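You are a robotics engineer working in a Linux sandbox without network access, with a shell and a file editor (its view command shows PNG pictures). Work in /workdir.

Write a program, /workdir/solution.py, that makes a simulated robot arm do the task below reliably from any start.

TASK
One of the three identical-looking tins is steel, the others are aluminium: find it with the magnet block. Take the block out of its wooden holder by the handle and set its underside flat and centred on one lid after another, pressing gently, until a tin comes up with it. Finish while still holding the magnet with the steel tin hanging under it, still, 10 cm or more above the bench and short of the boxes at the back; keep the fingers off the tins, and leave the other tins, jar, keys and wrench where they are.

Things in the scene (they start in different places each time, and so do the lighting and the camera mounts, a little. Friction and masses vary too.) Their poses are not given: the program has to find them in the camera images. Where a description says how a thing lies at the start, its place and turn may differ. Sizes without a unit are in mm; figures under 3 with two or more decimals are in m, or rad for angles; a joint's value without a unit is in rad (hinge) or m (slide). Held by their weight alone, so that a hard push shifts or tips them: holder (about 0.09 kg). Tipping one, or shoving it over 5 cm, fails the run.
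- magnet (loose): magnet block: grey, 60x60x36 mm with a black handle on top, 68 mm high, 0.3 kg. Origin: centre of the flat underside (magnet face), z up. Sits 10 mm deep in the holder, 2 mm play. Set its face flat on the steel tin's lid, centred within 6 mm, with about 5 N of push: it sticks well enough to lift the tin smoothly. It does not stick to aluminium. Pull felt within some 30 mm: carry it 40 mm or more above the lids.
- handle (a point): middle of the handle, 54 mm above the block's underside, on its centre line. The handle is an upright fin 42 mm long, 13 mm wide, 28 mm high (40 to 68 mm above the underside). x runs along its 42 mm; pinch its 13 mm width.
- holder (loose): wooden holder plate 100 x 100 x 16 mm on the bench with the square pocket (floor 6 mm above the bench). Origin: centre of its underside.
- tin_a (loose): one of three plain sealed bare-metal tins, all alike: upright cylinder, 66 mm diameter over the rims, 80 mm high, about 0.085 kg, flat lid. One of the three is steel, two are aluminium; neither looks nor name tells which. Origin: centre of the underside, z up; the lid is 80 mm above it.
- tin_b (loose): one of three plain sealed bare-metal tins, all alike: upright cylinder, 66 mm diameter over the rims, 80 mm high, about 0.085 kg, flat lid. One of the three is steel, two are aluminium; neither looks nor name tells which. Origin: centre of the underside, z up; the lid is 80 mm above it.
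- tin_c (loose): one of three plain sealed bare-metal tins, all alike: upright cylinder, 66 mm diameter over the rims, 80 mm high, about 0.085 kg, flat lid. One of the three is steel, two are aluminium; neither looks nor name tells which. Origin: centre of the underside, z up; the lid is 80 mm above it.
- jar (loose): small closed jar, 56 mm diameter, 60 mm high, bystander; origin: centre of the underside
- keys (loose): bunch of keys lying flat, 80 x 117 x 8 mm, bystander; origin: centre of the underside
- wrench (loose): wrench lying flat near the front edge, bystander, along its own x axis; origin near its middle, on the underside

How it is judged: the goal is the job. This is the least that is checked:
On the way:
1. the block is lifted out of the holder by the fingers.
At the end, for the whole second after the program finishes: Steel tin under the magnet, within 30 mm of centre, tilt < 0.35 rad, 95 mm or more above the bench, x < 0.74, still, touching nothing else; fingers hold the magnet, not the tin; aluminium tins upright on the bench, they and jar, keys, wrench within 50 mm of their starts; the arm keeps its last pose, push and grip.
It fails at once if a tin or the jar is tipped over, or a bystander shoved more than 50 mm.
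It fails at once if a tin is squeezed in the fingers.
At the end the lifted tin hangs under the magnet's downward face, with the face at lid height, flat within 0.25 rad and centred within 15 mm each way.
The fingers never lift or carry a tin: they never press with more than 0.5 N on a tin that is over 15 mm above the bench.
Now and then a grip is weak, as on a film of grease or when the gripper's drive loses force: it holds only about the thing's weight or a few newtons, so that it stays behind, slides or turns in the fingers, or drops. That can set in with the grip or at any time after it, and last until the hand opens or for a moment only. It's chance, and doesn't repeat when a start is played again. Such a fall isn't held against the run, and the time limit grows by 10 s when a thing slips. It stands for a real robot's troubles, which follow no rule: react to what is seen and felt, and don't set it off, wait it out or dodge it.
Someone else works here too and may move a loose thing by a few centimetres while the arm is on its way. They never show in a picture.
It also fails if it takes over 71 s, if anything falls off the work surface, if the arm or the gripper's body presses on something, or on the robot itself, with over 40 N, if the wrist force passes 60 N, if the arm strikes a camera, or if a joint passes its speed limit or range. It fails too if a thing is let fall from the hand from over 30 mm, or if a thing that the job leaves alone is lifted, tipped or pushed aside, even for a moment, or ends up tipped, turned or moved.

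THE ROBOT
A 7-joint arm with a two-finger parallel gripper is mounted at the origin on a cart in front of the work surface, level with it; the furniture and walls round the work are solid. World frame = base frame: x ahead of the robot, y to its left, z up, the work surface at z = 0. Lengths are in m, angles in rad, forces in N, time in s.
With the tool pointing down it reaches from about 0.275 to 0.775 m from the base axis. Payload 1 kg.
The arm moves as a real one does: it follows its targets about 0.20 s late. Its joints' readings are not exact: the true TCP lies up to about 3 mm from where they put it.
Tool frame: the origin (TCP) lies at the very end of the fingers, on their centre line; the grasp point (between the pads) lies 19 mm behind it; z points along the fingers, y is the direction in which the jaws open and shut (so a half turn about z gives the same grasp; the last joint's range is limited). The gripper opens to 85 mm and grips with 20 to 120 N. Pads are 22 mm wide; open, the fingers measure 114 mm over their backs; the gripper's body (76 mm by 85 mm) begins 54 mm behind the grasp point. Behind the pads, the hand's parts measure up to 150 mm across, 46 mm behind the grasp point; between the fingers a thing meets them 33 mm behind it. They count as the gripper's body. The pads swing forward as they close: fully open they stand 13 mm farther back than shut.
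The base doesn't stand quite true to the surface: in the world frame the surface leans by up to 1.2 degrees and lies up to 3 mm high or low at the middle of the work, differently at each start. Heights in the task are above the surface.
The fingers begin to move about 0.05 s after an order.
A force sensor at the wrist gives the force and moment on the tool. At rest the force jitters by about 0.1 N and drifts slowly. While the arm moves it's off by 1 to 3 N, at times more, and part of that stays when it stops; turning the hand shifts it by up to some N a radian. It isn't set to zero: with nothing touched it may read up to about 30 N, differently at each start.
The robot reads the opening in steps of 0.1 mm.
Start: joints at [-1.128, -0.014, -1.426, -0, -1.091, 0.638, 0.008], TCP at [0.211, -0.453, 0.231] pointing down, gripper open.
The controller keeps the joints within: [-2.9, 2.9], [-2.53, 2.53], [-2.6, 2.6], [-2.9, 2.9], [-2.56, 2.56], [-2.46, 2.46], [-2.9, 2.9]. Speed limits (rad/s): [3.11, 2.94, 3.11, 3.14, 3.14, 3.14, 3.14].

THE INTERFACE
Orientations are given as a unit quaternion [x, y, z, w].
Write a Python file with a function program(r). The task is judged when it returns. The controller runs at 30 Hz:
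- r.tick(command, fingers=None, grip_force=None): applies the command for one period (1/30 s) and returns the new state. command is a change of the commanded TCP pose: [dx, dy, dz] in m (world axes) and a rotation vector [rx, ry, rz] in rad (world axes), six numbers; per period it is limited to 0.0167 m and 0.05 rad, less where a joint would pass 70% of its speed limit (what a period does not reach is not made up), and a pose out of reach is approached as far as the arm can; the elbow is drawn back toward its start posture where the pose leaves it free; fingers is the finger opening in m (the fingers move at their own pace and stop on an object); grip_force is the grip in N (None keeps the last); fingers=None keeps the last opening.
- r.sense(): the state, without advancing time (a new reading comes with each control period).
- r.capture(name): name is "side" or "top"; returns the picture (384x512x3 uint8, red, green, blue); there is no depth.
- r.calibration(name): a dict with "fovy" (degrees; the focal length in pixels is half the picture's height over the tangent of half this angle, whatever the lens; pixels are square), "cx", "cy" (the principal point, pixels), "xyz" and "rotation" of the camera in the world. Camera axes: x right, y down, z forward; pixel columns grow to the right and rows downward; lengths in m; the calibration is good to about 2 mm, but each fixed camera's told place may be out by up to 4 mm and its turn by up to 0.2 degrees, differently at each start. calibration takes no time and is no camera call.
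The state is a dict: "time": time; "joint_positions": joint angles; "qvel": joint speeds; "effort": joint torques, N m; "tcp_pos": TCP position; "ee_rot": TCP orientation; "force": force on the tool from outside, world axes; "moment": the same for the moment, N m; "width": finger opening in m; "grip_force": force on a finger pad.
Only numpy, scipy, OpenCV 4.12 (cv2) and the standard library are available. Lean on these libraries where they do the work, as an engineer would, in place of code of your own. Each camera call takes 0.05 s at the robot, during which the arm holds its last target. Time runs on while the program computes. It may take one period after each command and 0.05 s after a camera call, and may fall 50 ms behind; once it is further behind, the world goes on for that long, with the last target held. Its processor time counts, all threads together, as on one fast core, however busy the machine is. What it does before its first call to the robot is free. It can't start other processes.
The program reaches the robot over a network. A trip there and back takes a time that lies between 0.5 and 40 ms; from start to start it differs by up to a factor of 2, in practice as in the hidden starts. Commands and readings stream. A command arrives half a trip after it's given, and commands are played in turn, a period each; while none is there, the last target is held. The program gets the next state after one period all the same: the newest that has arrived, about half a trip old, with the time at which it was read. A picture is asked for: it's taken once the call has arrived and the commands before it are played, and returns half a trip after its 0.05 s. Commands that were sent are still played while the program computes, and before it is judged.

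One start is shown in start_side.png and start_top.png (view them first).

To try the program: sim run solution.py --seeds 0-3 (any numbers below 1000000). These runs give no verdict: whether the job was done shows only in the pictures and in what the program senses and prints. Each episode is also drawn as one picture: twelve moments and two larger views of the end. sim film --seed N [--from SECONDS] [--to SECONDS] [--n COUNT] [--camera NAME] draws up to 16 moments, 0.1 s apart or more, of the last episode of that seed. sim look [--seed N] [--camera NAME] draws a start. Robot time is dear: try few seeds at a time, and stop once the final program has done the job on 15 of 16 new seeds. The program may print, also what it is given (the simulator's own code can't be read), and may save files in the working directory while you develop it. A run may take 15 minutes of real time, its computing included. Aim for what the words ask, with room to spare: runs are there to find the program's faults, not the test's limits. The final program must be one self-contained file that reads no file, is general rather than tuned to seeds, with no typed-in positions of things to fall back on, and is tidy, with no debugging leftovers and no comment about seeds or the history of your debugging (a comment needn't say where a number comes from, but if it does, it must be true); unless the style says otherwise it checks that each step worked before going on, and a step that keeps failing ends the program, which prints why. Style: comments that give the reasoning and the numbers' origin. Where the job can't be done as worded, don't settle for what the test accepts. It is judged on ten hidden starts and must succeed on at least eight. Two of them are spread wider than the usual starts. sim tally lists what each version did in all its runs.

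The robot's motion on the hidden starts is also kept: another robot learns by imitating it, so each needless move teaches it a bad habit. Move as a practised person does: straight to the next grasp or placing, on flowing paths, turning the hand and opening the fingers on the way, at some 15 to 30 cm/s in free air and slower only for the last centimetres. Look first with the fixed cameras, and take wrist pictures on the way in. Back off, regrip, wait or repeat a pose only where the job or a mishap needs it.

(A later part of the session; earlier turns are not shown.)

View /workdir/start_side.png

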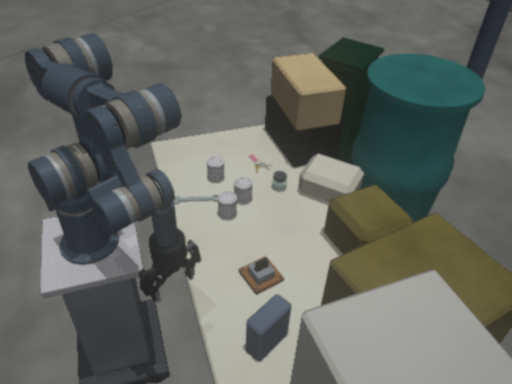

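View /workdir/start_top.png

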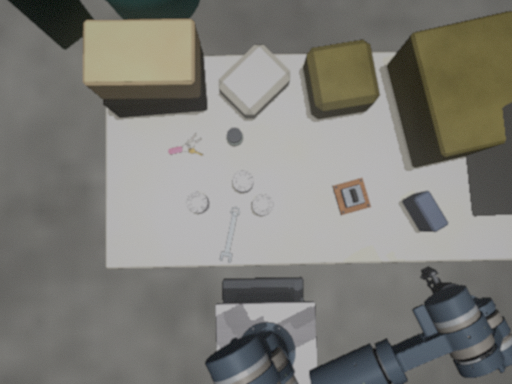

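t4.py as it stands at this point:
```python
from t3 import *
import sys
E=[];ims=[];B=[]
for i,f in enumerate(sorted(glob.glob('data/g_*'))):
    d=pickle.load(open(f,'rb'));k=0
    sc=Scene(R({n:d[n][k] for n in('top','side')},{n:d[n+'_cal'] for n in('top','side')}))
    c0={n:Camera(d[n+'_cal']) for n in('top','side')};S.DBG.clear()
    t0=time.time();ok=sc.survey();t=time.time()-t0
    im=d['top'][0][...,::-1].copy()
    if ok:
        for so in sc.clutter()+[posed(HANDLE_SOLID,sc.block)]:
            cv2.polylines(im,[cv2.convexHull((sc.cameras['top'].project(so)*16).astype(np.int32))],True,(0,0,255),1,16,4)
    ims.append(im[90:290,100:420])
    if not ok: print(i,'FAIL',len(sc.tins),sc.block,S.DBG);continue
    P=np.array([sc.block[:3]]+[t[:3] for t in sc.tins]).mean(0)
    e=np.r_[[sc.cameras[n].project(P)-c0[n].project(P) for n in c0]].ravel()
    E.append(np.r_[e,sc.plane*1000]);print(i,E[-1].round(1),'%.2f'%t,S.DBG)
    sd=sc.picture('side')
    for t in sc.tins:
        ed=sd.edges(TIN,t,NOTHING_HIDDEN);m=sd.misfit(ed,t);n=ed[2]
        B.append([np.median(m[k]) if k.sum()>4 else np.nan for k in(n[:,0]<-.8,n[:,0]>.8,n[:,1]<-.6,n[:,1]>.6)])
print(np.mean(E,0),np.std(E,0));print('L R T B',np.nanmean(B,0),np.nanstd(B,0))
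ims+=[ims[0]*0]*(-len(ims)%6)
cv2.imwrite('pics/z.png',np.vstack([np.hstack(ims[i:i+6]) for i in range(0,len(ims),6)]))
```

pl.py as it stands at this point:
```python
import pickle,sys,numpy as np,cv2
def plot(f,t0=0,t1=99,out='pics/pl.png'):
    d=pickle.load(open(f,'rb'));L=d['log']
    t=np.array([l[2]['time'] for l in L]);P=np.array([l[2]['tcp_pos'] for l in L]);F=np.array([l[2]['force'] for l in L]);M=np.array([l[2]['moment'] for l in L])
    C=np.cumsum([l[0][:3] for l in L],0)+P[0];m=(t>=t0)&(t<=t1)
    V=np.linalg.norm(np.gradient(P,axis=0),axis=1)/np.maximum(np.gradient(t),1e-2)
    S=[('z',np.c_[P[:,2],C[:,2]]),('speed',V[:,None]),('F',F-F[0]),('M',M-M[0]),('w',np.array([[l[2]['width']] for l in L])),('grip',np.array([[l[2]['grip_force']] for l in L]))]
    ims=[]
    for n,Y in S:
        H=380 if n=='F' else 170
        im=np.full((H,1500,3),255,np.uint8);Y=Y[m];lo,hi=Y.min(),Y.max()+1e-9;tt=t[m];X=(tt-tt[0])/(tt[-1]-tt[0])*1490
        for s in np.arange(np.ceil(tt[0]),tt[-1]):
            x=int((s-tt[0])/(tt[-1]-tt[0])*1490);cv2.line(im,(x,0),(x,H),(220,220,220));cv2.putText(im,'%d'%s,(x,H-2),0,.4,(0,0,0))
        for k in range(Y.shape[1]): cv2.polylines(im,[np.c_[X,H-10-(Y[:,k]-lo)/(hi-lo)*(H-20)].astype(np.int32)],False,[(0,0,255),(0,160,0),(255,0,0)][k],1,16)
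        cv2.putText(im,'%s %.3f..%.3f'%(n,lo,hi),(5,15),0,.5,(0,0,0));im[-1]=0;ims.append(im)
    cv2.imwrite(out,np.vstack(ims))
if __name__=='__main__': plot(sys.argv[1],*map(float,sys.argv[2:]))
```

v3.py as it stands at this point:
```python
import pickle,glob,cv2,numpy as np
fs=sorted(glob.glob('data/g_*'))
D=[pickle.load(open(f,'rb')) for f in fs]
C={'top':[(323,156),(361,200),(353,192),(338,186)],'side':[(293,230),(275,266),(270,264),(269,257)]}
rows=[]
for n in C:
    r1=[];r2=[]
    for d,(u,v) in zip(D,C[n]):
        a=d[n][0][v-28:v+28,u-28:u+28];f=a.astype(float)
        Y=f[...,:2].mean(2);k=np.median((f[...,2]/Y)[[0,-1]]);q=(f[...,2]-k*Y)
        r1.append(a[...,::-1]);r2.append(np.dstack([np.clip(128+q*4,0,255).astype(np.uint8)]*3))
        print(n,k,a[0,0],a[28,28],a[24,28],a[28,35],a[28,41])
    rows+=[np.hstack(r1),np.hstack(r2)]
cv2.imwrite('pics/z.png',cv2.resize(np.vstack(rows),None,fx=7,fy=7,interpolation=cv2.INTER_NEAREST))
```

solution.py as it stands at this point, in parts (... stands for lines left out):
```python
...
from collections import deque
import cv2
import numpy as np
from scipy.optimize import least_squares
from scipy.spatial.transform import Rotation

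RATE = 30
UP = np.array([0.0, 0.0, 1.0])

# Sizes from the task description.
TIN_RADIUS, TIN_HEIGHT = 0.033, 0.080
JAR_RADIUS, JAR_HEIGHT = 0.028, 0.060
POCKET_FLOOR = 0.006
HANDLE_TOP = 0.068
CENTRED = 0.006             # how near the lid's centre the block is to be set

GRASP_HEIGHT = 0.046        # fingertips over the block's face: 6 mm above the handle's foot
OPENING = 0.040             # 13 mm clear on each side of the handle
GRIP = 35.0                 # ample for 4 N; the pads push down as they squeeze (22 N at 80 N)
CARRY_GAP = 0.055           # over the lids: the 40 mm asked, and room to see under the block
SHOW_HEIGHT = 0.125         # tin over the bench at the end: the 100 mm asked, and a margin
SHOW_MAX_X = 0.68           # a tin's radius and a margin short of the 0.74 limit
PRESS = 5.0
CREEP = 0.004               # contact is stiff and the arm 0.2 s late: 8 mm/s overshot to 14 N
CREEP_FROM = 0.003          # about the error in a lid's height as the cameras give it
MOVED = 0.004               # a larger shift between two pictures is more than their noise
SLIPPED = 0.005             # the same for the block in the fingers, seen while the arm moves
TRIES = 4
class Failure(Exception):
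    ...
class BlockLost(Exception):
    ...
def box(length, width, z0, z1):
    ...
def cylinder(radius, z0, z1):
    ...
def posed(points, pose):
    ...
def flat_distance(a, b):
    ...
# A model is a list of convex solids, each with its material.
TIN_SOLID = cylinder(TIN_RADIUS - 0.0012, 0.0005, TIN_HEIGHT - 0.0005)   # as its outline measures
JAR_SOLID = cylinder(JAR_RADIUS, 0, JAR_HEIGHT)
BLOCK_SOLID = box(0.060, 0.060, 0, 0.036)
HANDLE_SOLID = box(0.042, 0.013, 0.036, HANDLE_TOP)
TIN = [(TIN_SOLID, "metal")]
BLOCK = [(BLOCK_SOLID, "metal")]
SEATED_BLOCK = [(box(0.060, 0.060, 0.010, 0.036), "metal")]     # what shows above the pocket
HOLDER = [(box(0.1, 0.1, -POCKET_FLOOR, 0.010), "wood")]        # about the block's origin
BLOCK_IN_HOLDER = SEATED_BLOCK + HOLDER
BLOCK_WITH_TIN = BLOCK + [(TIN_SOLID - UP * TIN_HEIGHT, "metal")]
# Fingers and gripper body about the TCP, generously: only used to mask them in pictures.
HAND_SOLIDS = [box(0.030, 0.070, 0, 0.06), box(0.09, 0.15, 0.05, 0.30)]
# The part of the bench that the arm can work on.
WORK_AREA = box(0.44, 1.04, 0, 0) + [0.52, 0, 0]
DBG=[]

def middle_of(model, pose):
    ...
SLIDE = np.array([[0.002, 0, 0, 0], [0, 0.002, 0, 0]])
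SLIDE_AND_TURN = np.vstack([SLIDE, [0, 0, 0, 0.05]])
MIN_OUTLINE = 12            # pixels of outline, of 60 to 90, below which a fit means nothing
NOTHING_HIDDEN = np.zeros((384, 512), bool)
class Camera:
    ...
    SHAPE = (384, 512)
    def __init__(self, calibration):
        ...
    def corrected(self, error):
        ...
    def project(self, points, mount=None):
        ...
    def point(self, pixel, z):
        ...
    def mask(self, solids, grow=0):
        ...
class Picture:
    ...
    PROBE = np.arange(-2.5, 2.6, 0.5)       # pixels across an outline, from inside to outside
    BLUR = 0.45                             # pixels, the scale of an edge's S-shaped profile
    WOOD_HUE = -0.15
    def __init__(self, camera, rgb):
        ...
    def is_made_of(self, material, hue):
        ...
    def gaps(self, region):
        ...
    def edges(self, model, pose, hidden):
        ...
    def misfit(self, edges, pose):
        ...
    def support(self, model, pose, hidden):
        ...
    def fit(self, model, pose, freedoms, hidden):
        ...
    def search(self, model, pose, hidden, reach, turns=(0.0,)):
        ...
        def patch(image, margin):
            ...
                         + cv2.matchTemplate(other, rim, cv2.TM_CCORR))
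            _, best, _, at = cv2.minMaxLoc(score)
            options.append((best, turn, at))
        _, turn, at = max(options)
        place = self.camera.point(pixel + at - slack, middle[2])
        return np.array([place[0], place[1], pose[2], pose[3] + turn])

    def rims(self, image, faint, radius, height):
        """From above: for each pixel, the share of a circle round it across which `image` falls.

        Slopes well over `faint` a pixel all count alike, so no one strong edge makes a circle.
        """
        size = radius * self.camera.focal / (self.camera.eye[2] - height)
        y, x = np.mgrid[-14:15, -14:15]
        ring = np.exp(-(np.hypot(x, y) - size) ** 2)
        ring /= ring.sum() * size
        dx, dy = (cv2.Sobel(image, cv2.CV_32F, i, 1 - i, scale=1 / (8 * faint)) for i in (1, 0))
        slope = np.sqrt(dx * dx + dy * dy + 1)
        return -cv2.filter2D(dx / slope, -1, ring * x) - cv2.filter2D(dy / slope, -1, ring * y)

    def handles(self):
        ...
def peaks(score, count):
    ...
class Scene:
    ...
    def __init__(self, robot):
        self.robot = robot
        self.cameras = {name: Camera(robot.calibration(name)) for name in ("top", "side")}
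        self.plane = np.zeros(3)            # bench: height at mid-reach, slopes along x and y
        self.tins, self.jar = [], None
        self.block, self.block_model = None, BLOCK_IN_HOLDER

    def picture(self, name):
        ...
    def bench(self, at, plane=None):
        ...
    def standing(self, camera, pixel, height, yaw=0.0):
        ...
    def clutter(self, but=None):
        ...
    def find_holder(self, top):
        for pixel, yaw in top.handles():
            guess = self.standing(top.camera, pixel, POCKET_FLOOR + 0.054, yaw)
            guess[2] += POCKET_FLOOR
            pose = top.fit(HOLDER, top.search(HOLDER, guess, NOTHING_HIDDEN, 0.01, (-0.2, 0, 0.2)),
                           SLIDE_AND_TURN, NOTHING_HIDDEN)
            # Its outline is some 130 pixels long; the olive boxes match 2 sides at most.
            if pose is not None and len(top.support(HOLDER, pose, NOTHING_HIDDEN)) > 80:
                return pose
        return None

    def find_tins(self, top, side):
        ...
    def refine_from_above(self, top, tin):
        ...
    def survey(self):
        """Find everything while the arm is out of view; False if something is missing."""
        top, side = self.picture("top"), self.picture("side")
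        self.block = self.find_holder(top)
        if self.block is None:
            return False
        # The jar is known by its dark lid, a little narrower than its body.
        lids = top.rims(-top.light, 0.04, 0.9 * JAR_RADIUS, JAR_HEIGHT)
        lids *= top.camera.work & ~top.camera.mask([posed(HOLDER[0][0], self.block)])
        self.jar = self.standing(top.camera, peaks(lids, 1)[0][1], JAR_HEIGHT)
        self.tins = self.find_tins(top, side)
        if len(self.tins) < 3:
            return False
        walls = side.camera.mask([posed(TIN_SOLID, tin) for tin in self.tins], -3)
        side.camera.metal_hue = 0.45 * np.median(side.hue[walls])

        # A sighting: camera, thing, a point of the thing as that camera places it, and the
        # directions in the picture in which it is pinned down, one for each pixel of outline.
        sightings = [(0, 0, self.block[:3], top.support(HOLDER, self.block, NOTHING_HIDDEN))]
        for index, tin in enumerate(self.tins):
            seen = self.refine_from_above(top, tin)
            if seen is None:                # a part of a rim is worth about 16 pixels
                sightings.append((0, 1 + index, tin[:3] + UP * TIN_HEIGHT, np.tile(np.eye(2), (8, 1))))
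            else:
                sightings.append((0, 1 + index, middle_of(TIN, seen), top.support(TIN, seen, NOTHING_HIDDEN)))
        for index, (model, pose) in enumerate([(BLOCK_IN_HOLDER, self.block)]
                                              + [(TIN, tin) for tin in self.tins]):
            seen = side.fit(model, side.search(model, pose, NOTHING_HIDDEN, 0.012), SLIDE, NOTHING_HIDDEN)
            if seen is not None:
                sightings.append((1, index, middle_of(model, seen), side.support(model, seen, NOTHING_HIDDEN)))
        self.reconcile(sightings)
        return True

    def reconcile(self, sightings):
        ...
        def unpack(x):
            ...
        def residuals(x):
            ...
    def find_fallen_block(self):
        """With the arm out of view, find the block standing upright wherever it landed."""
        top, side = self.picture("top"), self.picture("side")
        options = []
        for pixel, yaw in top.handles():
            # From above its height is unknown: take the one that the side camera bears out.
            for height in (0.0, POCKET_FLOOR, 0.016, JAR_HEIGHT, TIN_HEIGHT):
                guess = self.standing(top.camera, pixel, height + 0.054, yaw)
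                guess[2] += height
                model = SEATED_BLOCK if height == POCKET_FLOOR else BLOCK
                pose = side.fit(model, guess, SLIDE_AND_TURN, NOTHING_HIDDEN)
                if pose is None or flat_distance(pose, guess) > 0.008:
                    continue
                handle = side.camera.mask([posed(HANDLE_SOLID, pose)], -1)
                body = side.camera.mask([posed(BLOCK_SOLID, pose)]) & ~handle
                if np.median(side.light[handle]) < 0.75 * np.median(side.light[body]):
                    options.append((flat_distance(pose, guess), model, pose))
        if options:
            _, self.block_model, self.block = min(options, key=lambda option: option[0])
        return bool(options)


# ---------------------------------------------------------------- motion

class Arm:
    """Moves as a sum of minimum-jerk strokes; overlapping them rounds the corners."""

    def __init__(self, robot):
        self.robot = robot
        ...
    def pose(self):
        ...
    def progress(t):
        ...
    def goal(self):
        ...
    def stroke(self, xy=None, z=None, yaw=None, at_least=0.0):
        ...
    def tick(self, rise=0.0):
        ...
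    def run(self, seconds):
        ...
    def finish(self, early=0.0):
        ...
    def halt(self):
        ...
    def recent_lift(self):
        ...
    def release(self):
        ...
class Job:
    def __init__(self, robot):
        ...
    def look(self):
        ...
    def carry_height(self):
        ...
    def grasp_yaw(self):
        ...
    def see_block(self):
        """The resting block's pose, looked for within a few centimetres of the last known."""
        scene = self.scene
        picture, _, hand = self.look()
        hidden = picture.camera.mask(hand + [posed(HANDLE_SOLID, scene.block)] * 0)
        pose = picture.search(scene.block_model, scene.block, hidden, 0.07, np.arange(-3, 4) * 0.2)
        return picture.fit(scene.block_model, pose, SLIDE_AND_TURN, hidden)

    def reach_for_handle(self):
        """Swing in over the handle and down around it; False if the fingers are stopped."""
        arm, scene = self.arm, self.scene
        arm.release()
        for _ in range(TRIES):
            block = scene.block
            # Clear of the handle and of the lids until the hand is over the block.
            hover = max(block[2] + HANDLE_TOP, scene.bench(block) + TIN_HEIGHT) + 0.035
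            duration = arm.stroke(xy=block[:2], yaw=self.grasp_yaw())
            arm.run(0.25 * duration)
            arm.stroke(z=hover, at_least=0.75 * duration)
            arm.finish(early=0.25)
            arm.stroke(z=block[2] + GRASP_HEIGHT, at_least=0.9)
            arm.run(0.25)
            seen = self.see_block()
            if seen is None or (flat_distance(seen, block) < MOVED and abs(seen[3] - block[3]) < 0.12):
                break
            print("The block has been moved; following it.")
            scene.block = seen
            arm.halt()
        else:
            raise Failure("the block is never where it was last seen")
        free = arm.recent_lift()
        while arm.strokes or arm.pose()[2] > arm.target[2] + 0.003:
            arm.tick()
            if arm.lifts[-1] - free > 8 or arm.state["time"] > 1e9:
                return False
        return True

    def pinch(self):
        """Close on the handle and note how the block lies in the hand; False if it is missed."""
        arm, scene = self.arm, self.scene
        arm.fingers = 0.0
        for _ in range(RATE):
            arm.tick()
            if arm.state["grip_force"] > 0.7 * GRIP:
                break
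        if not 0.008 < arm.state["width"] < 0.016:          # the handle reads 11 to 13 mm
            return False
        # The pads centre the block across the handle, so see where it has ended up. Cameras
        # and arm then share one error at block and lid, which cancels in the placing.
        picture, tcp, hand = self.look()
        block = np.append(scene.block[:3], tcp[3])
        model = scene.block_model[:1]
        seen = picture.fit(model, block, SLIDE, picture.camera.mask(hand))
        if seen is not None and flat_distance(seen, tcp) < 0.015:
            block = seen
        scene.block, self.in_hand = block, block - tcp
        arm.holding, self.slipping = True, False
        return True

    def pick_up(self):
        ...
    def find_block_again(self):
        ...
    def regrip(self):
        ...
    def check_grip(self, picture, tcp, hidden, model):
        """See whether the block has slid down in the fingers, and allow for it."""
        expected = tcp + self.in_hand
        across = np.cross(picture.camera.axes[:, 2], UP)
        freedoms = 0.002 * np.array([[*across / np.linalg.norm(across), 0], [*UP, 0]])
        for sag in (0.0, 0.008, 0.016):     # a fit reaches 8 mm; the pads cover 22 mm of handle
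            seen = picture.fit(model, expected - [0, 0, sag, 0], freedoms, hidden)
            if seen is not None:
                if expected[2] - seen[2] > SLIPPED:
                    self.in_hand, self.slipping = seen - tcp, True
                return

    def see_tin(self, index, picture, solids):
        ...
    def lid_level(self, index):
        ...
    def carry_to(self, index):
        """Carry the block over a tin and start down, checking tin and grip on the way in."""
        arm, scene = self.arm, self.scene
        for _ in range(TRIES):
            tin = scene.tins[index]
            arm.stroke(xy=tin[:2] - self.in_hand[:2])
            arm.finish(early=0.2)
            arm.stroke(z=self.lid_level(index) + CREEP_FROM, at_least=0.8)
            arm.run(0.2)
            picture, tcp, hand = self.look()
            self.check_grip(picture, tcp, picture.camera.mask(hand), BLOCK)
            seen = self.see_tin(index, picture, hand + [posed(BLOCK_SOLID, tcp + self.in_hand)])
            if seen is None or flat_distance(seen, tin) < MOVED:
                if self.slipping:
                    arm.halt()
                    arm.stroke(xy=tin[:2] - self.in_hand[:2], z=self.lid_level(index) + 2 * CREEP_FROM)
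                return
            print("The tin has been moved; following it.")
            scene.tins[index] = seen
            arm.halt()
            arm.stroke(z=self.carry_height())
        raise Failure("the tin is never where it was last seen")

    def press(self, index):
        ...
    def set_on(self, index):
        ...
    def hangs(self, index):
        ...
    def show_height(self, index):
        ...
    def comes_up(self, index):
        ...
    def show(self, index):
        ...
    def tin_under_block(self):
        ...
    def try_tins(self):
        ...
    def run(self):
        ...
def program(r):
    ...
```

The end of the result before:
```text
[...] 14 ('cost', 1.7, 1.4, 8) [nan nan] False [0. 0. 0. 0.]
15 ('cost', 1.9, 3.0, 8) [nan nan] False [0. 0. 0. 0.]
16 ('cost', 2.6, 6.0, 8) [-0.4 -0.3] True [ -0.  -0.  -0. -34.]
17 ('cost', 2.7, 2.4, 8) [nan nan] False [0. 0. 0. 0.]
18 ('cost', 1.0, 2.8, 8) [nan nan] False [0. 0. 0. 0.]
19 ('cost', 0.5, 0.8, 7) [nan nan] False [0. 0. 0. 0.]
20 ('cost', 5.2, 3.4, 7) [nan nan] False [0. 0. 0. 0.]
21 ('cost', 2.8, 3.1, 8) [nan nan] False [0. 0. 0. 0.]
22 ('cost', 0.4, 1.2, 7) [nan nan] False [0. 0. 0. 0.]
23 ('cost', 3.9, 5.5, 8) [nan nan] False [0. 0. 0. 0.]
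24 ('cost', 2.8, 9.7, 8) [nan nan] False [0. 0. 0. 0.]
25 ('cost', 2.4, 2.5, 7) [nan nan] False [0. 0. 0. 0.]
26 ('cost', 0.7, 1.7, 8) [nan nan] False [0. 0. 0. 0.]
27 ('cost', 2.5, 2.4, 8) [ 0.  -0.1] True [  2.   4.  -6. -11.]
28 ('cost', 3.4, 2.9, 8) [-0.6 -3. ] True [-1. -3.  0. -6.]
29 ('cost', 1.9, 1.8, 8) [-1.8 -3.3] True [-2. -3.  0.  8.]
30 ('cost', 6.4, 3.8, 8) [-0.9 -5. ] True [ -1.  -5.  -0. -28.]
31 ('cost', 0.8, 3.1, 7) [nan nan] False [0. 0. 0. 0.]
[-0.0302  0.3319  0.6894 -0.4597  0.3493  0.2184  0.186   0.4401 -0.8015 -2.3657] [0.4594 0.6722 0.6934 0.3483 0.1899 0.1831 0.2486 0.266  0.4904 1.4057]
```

```bash
cd /workdir; python3 - <<'E'
s=open('solution.py').read()
def rep(a,b,n=1):
    global s
    assert s.count(a)>=1,a
    s=s.replace(a,b)
rep('''SEATED_BLOCK = [(box(0.060, 0.060, 0.010, 0.036), "metal")]     # what shows above the pocket
''','')
rep('''BLOCK_IN_HOLDER = SEATED_BLOCK + HOLDER
''','')
rep('''        # about the block's origin''','''    # stands for the block seated in it''')
rep('BLOCK_IN_HOLDER','HOLDER')
a=s.index("        top, side = self.picture(\"top\"), self.picture(\"side\")\n        options = []\n        for pixel, yaw in top.handles():\n            # From above its")
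b=s.index("# ---------------------------------------------------------------- motion")
s=s[:a]+'''        top, side = self.picture("top"), self.picture("side")
        seated = self.find_holder(top)
        if seated is not None:
            self.block_model, self.block = HOLDER, seated
            return True
        options = []
        for pixel, yaw in top.handles():
            # From above its height is unknown: take the one that the side camera bears out.
            for height in (0.0, 0.016, JAR_HEIGHT, TIN_HEIGHT):     # bench, holder, jar, tin
                guess = self.standing(top.camera, pixel, height + 0.054, yaw)
                guess[2] += height
                pose = side.fit(BLOCK, guess, SLIDE_AND_TURN, NOTHING_HIDDEN)
                if pose is not None and flat_distance(pose, guess) < 0.008 and side.shows_handle(pose):
                    options.append((-len(side.support(BLOCK, pose, NOTHING_HIDDEN)), pose))
        if options:
            self.block_model, self.block = BLOCK, min(options, key=lambda option: option[0])[1]
        return bool(options)


'''+s[b:]
rep('''    def rims(self''','''    def shows_handle(self, block):
        """Whether a handle darker than the block's top is where this pose puts it."""
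        handle = self.camera.mask([posed(HANDLE_SOLID, block)])
        lid = self.camera.mask([posed(BLOCK_SOLID[1::2], block)]) & ~handle
        return np.median(self.light[handle]) < 0.8 * np.median(self.light[lid])

    def rims(self''')
rep('''            if pose is not None and len(top.support(HOLDER, pose, NOTHING_HIDDEN)) > 80:''','''            if (pose is not None and len(top.support(HOLDER, pose, NOTHING_HIDDEN)) > 80
                    and flat_distance(pose, guess) < 0.008 and top.shows_handle(pose)):''')
rep('''        hidden = picture.camera.mask(hand + [posed(HANDLE_SOLID, scene.block)] * 0)
''','''        hidden = picture.camera.mask(hand + scene.clutter())
''')
rep('''        return picture.fit(scene.block_model, pose, SLIDE_AND_TURN, hidden)
''','''        pose = picture.fit(scene.block_model, pose, SLIDE_AND_TURN, hidden)
        print("SEEB", None if pose is None else np.round((pose - scene.block) * 1000, 1), pose is not None and picture.shows_handle(pose))
        return pose if pose is not None and picture.shows_handle(pose) else None
''')
rep(''' or arm.state["time"] > 1e9''','')
a=s.index("        # The pads centre the block across");b=s.index("        arm.holding, self.slipping = True, False")
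s=s[:a]+'''        # The pads centre the block across the handle, so see where it has ended up. Cameras
        # and arm then share one error at block and lid, which cancels in the placing.
        picture, tcp, hand = self.look()
        across = np.array([-np.sin(tcp[3]), np.cos(tcp[3]), 0, 0])
        seen = picture.fit(scene.block_model, scene.block, 0.002 * across[None], picture.camera.mask(hand))
        shift = 0.0 if seen is None else (seen - scene.block) @ across
        if scene.block_model is HOLDER:     # the holder only follows once the play is used up
            shift *= 1 + POCKET_PLAY / (abs(shift) + POCKET_PLAY)
        scene.block = np.append((scene.block + shift * across)[:3], tcp[3])
        self.in_hand = scene.block - tcp
        print("PINCH", seen is None, "%.1f" % (shift * 1000), np.round(self.in_hand * 1000, 1))
'''+s[b:]
rep('''POCKET_FLOOR = 0.006
''','''POCKET_FLOOR, POCKET_PLAY = 0.006, 0.002
''')
rep('''            if seen is not None:
                if expected[2]''','''            print("GRIP", sag, None if seen is None else (np.round((seen - expected)[:3] * 1000, 1), len(picture.support(model, seen, hidden))))
            if seen is not None:
                if expected[2]''')
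rep('''            if seen is None or flat_distance(seen, tin) < MOVED:''','''            print("SEET", None if seen is None else np.round((seen - tin)[:2] * 1000, 1))
            if seen is None or flat_distance(seen, tin) < MOVED:''')
open('solution.py','w').write(s)
E
python3 t4.py | grep -v "7)\]" | grep -c "8)\]";python3 t4.py | grep "FAIL\|, 7)\]"
cat > run.sh <<'E'
#!/bin/bash
cat solution.py $2 rec.py > dev.py; sim run dev.py --seeds $1 | grep -v "drawn, pic"
E
chmod +x run.sh; ./run.sh 0,1,4,160
```

```text
32
seed 0: ran (14.87 s, 0.11 s of it while the program computed)
  peaks (forces smoothed over 0.04 s; joint_speed as a share of its limit): {'wrist_N': 8.44, 'joint_speed': 0.17}
  printed:
    SEEB [-0.2 -0.5  0.  -0.8] True
    PINCH False -0.7 [ -1.1  -0.  -47.5   0. ]
    GRIP 0.0 (array([ 0., -0.,  6.]), 22)
    SEET [-0.2  0.3]
    PRESS 0 push 10.5 dz 0.0015
    CENTRE [-0.   1.6]
    HANG 1 36 143 0 rise 0.049
    GRIP 0.0 (array([ 3.3, -1.2,  3. ]), 22)
    SEET [-0.3 -0.1]
    PRESS 1 push 12.1 dz 0.0027
    CENTRE [0.8 0.6]
    HANG 138 2 108 108 rise 0.046
    GRIP 0.0 (array([ 1.1, -0.4, -0. ]), 53)
    HANG 284 0 247 247 rise 0.125
    GRIP 0.0 (array([ 0.3, -0.1, -0.9]), 60)
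    The steel tin hangs under the magnet.
    /workdir/data/r_1799218909125.pkl t=13.6
seed 1: ran (11.45 s, 0.13 s of it while the program computed)
  peaks (forces smoothed over 0.04 s; joint_speed as a share of its limit): {'wrist_N': 6.52, 'joint_speed': 0.18}
  printed:
    SEEB [ 0.2 -0.1  0.   5. ] True
    PINCH False 1.3 [ -1.7   1.7 -47.7   0. ]
    GRIP 0.0 (array([ 1.2, -0.4,  3. ]), 27)
    SEET [-0.3 -0.6]
    PRESS 0 push 9.3 dz 0.0012
    CENTRE [-2.  -0.5]
    HANG 144 0 114 114 rise 0.046
    GRIP 0.0 (array([ 0. , -0. , -0.5]), 85)
    HANG 431 0 413 413 rise 0.125
    GRIP 0.0 (array([-0.6,  0.2, -1.3]), 84)
    The steel tin hangs under the magnet.
    /workdir/data/r_1799218899749.pkl t=10.1
seed 4: ran (51.03 s, 0.13 s of it while the program computed)
  peaks (forces smoothed over 0.04 s; joint_speed as a share of its limit): {'wrist_N': 9.69, 'joint_speed': 0.2}
  printed:
    SEEB [4.2 7.6 0.  1.7] True
    The block has been moved; following it.
    SEEB [ 0.5  0.8  0.  -4.1] True
    PINCH False 1.2 [ -0.2   1.5 -47.7   0. ]
    GRIP 0.0 (array([-0.7,  0.3,  9.1]), 19)
    SEET [1. 1.]
    PRESS 0 push 5.1 dz -0.0043
    CENTRE [0.2 1.3]
    HANG 3 23 139 0 rise 0.052
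    GRIP 0.0 (array([-0.5,  0.2,  8.5]), 32)
    SEET [-0.1 -0.9]
    PRESS 1 push 9.5 dz -0.0045
    CENTRE [-0.4  0.4]
    HANG 6 41 127 3 rise 0.050
    GRIP 0.0 None
    GRIP 0.008 None
    GRIP 0.016 None
    SEET [-0.6 -1.2]
    PRESS 2 push 6.0 dz -0.0100
    CENTRE [-0.2  0. ]
    HANG 170 29 100 100 rise 0.046
    GRIP 0.0 (array([-0.2,  0.1, 11.6]), 35)
    HANG 318 0 320 318 rise 0.126
    GRIP 0.0 None
    GRIP 0.008 (array([ -4.3,   1.5, -13.1]), 13)
    GRIP 0.0 None
    GRIP 0.008 None
    GRIP 0.016 None
    SEET None
    The block did not land on the middle of the lid; trying again.
    GRIP 0.0 None
    GRIP 0.008 None
    GRIP 0.016 None
    SEET None
    The block did not land on the middle of the lid; trying again.
    GRIP 0.0 None
    GRIP 0.008 None
    GRIP 0.016 None
    SEET None
    The block did not land on the middle of the lid; trying again.
    GRIP 0.0 None
    GRIP 0.008 None
    GRIP 0.016 None
    SEET None
    The block did not land on the middle of the lid; trying again.
    Stopped: could not set the block on the middle of a lid.
    /workdir/data/r_1799219017605.pkl t=49.7
seed 160: ran (12.32 s, 0.13 s of it while the program computed)
  peaks (forces smoothed over 0.04 s; joint_speed as a share of its limit): {'wrist_N': 7.35, 'joint_speed': 0.17}
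  printed:
    SEEB [ 0.1  0.   0.  -2.2] True
    PINCH False -0.2 [ -0.7   0.4 -47.6   0. ]
    GRIP 0.0 (array([ 0.8, -0.3, -0.4]), 28)
    SEET [0.4 1.1]
    PRESS 1 push 8.3 dz 0.0017
    CENTRE [-1.6  1.8]
    HANG 129 2 106 106 rise 0.045
    GRIP 0.0 (array([-0.7,  0.3, -0.7]), 73)
    HANG 400 2 391 391 rise 0.125
    GRIP 0.0 (array([-1.1,  0.4, -1.3]), 60)
    The steel tin hangs under the magnet.
    /workdir/data/r_1799218902446.pkl t=11.0
4 run
```

```bash
cd /workdir; python3 pl.py data/r_1799219017605.pkl 0 24; cat > sp.py <<'E'
import pickle,sys,numpy as np,cv2
from solution import *
d=pickle.load(open(sys.argv[1],'rb'));cam=Camera(d['cal']['side']);T=[]
for n,im,s,k in d['pics']:
    if n!='side' or k==0: continue
    u,v=np.round(cam.project(s['tcp_pos']-UP*.07)).astype(int);p=Picture(cam,im)
    w=np.s_[max(v-45,0):max(v-45,0)+90,u-32:u+32]
    h=np.dstack([np.clip(100+p.hue*1000,0,255).astype(np.uint8)]*3)
    a=cv2.resize(np.vstack([im[w][...,::-1],h[w]]),None,fx=3.5,fy=3.5,interpolation=cv2.INTER_CUBIC)
    T.append(cv2.putText(a,'%.1f'%s['time'],(2,16),0,.6,(0,0,255),2))
T=T[:16];T+=[T[0]*0]*(-len(T)%8)
cv2.imwrite('pics/z.png',np.vstack([np.hstack(T[i:i+8]) for i in range(0,len(T),8)]))
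E
python3 sp.py data/r_1799219017605.pkl; ls pics/film*
```

View /workdir/pics/pl.png

View /workdir/pics/z.png

```text
pics/film_38_0.png
pics/film_38_1.png
pics/film_38_160.png
pics/film_38_4.png
pics/film_6_2.png
pics/film_6_3.png
```

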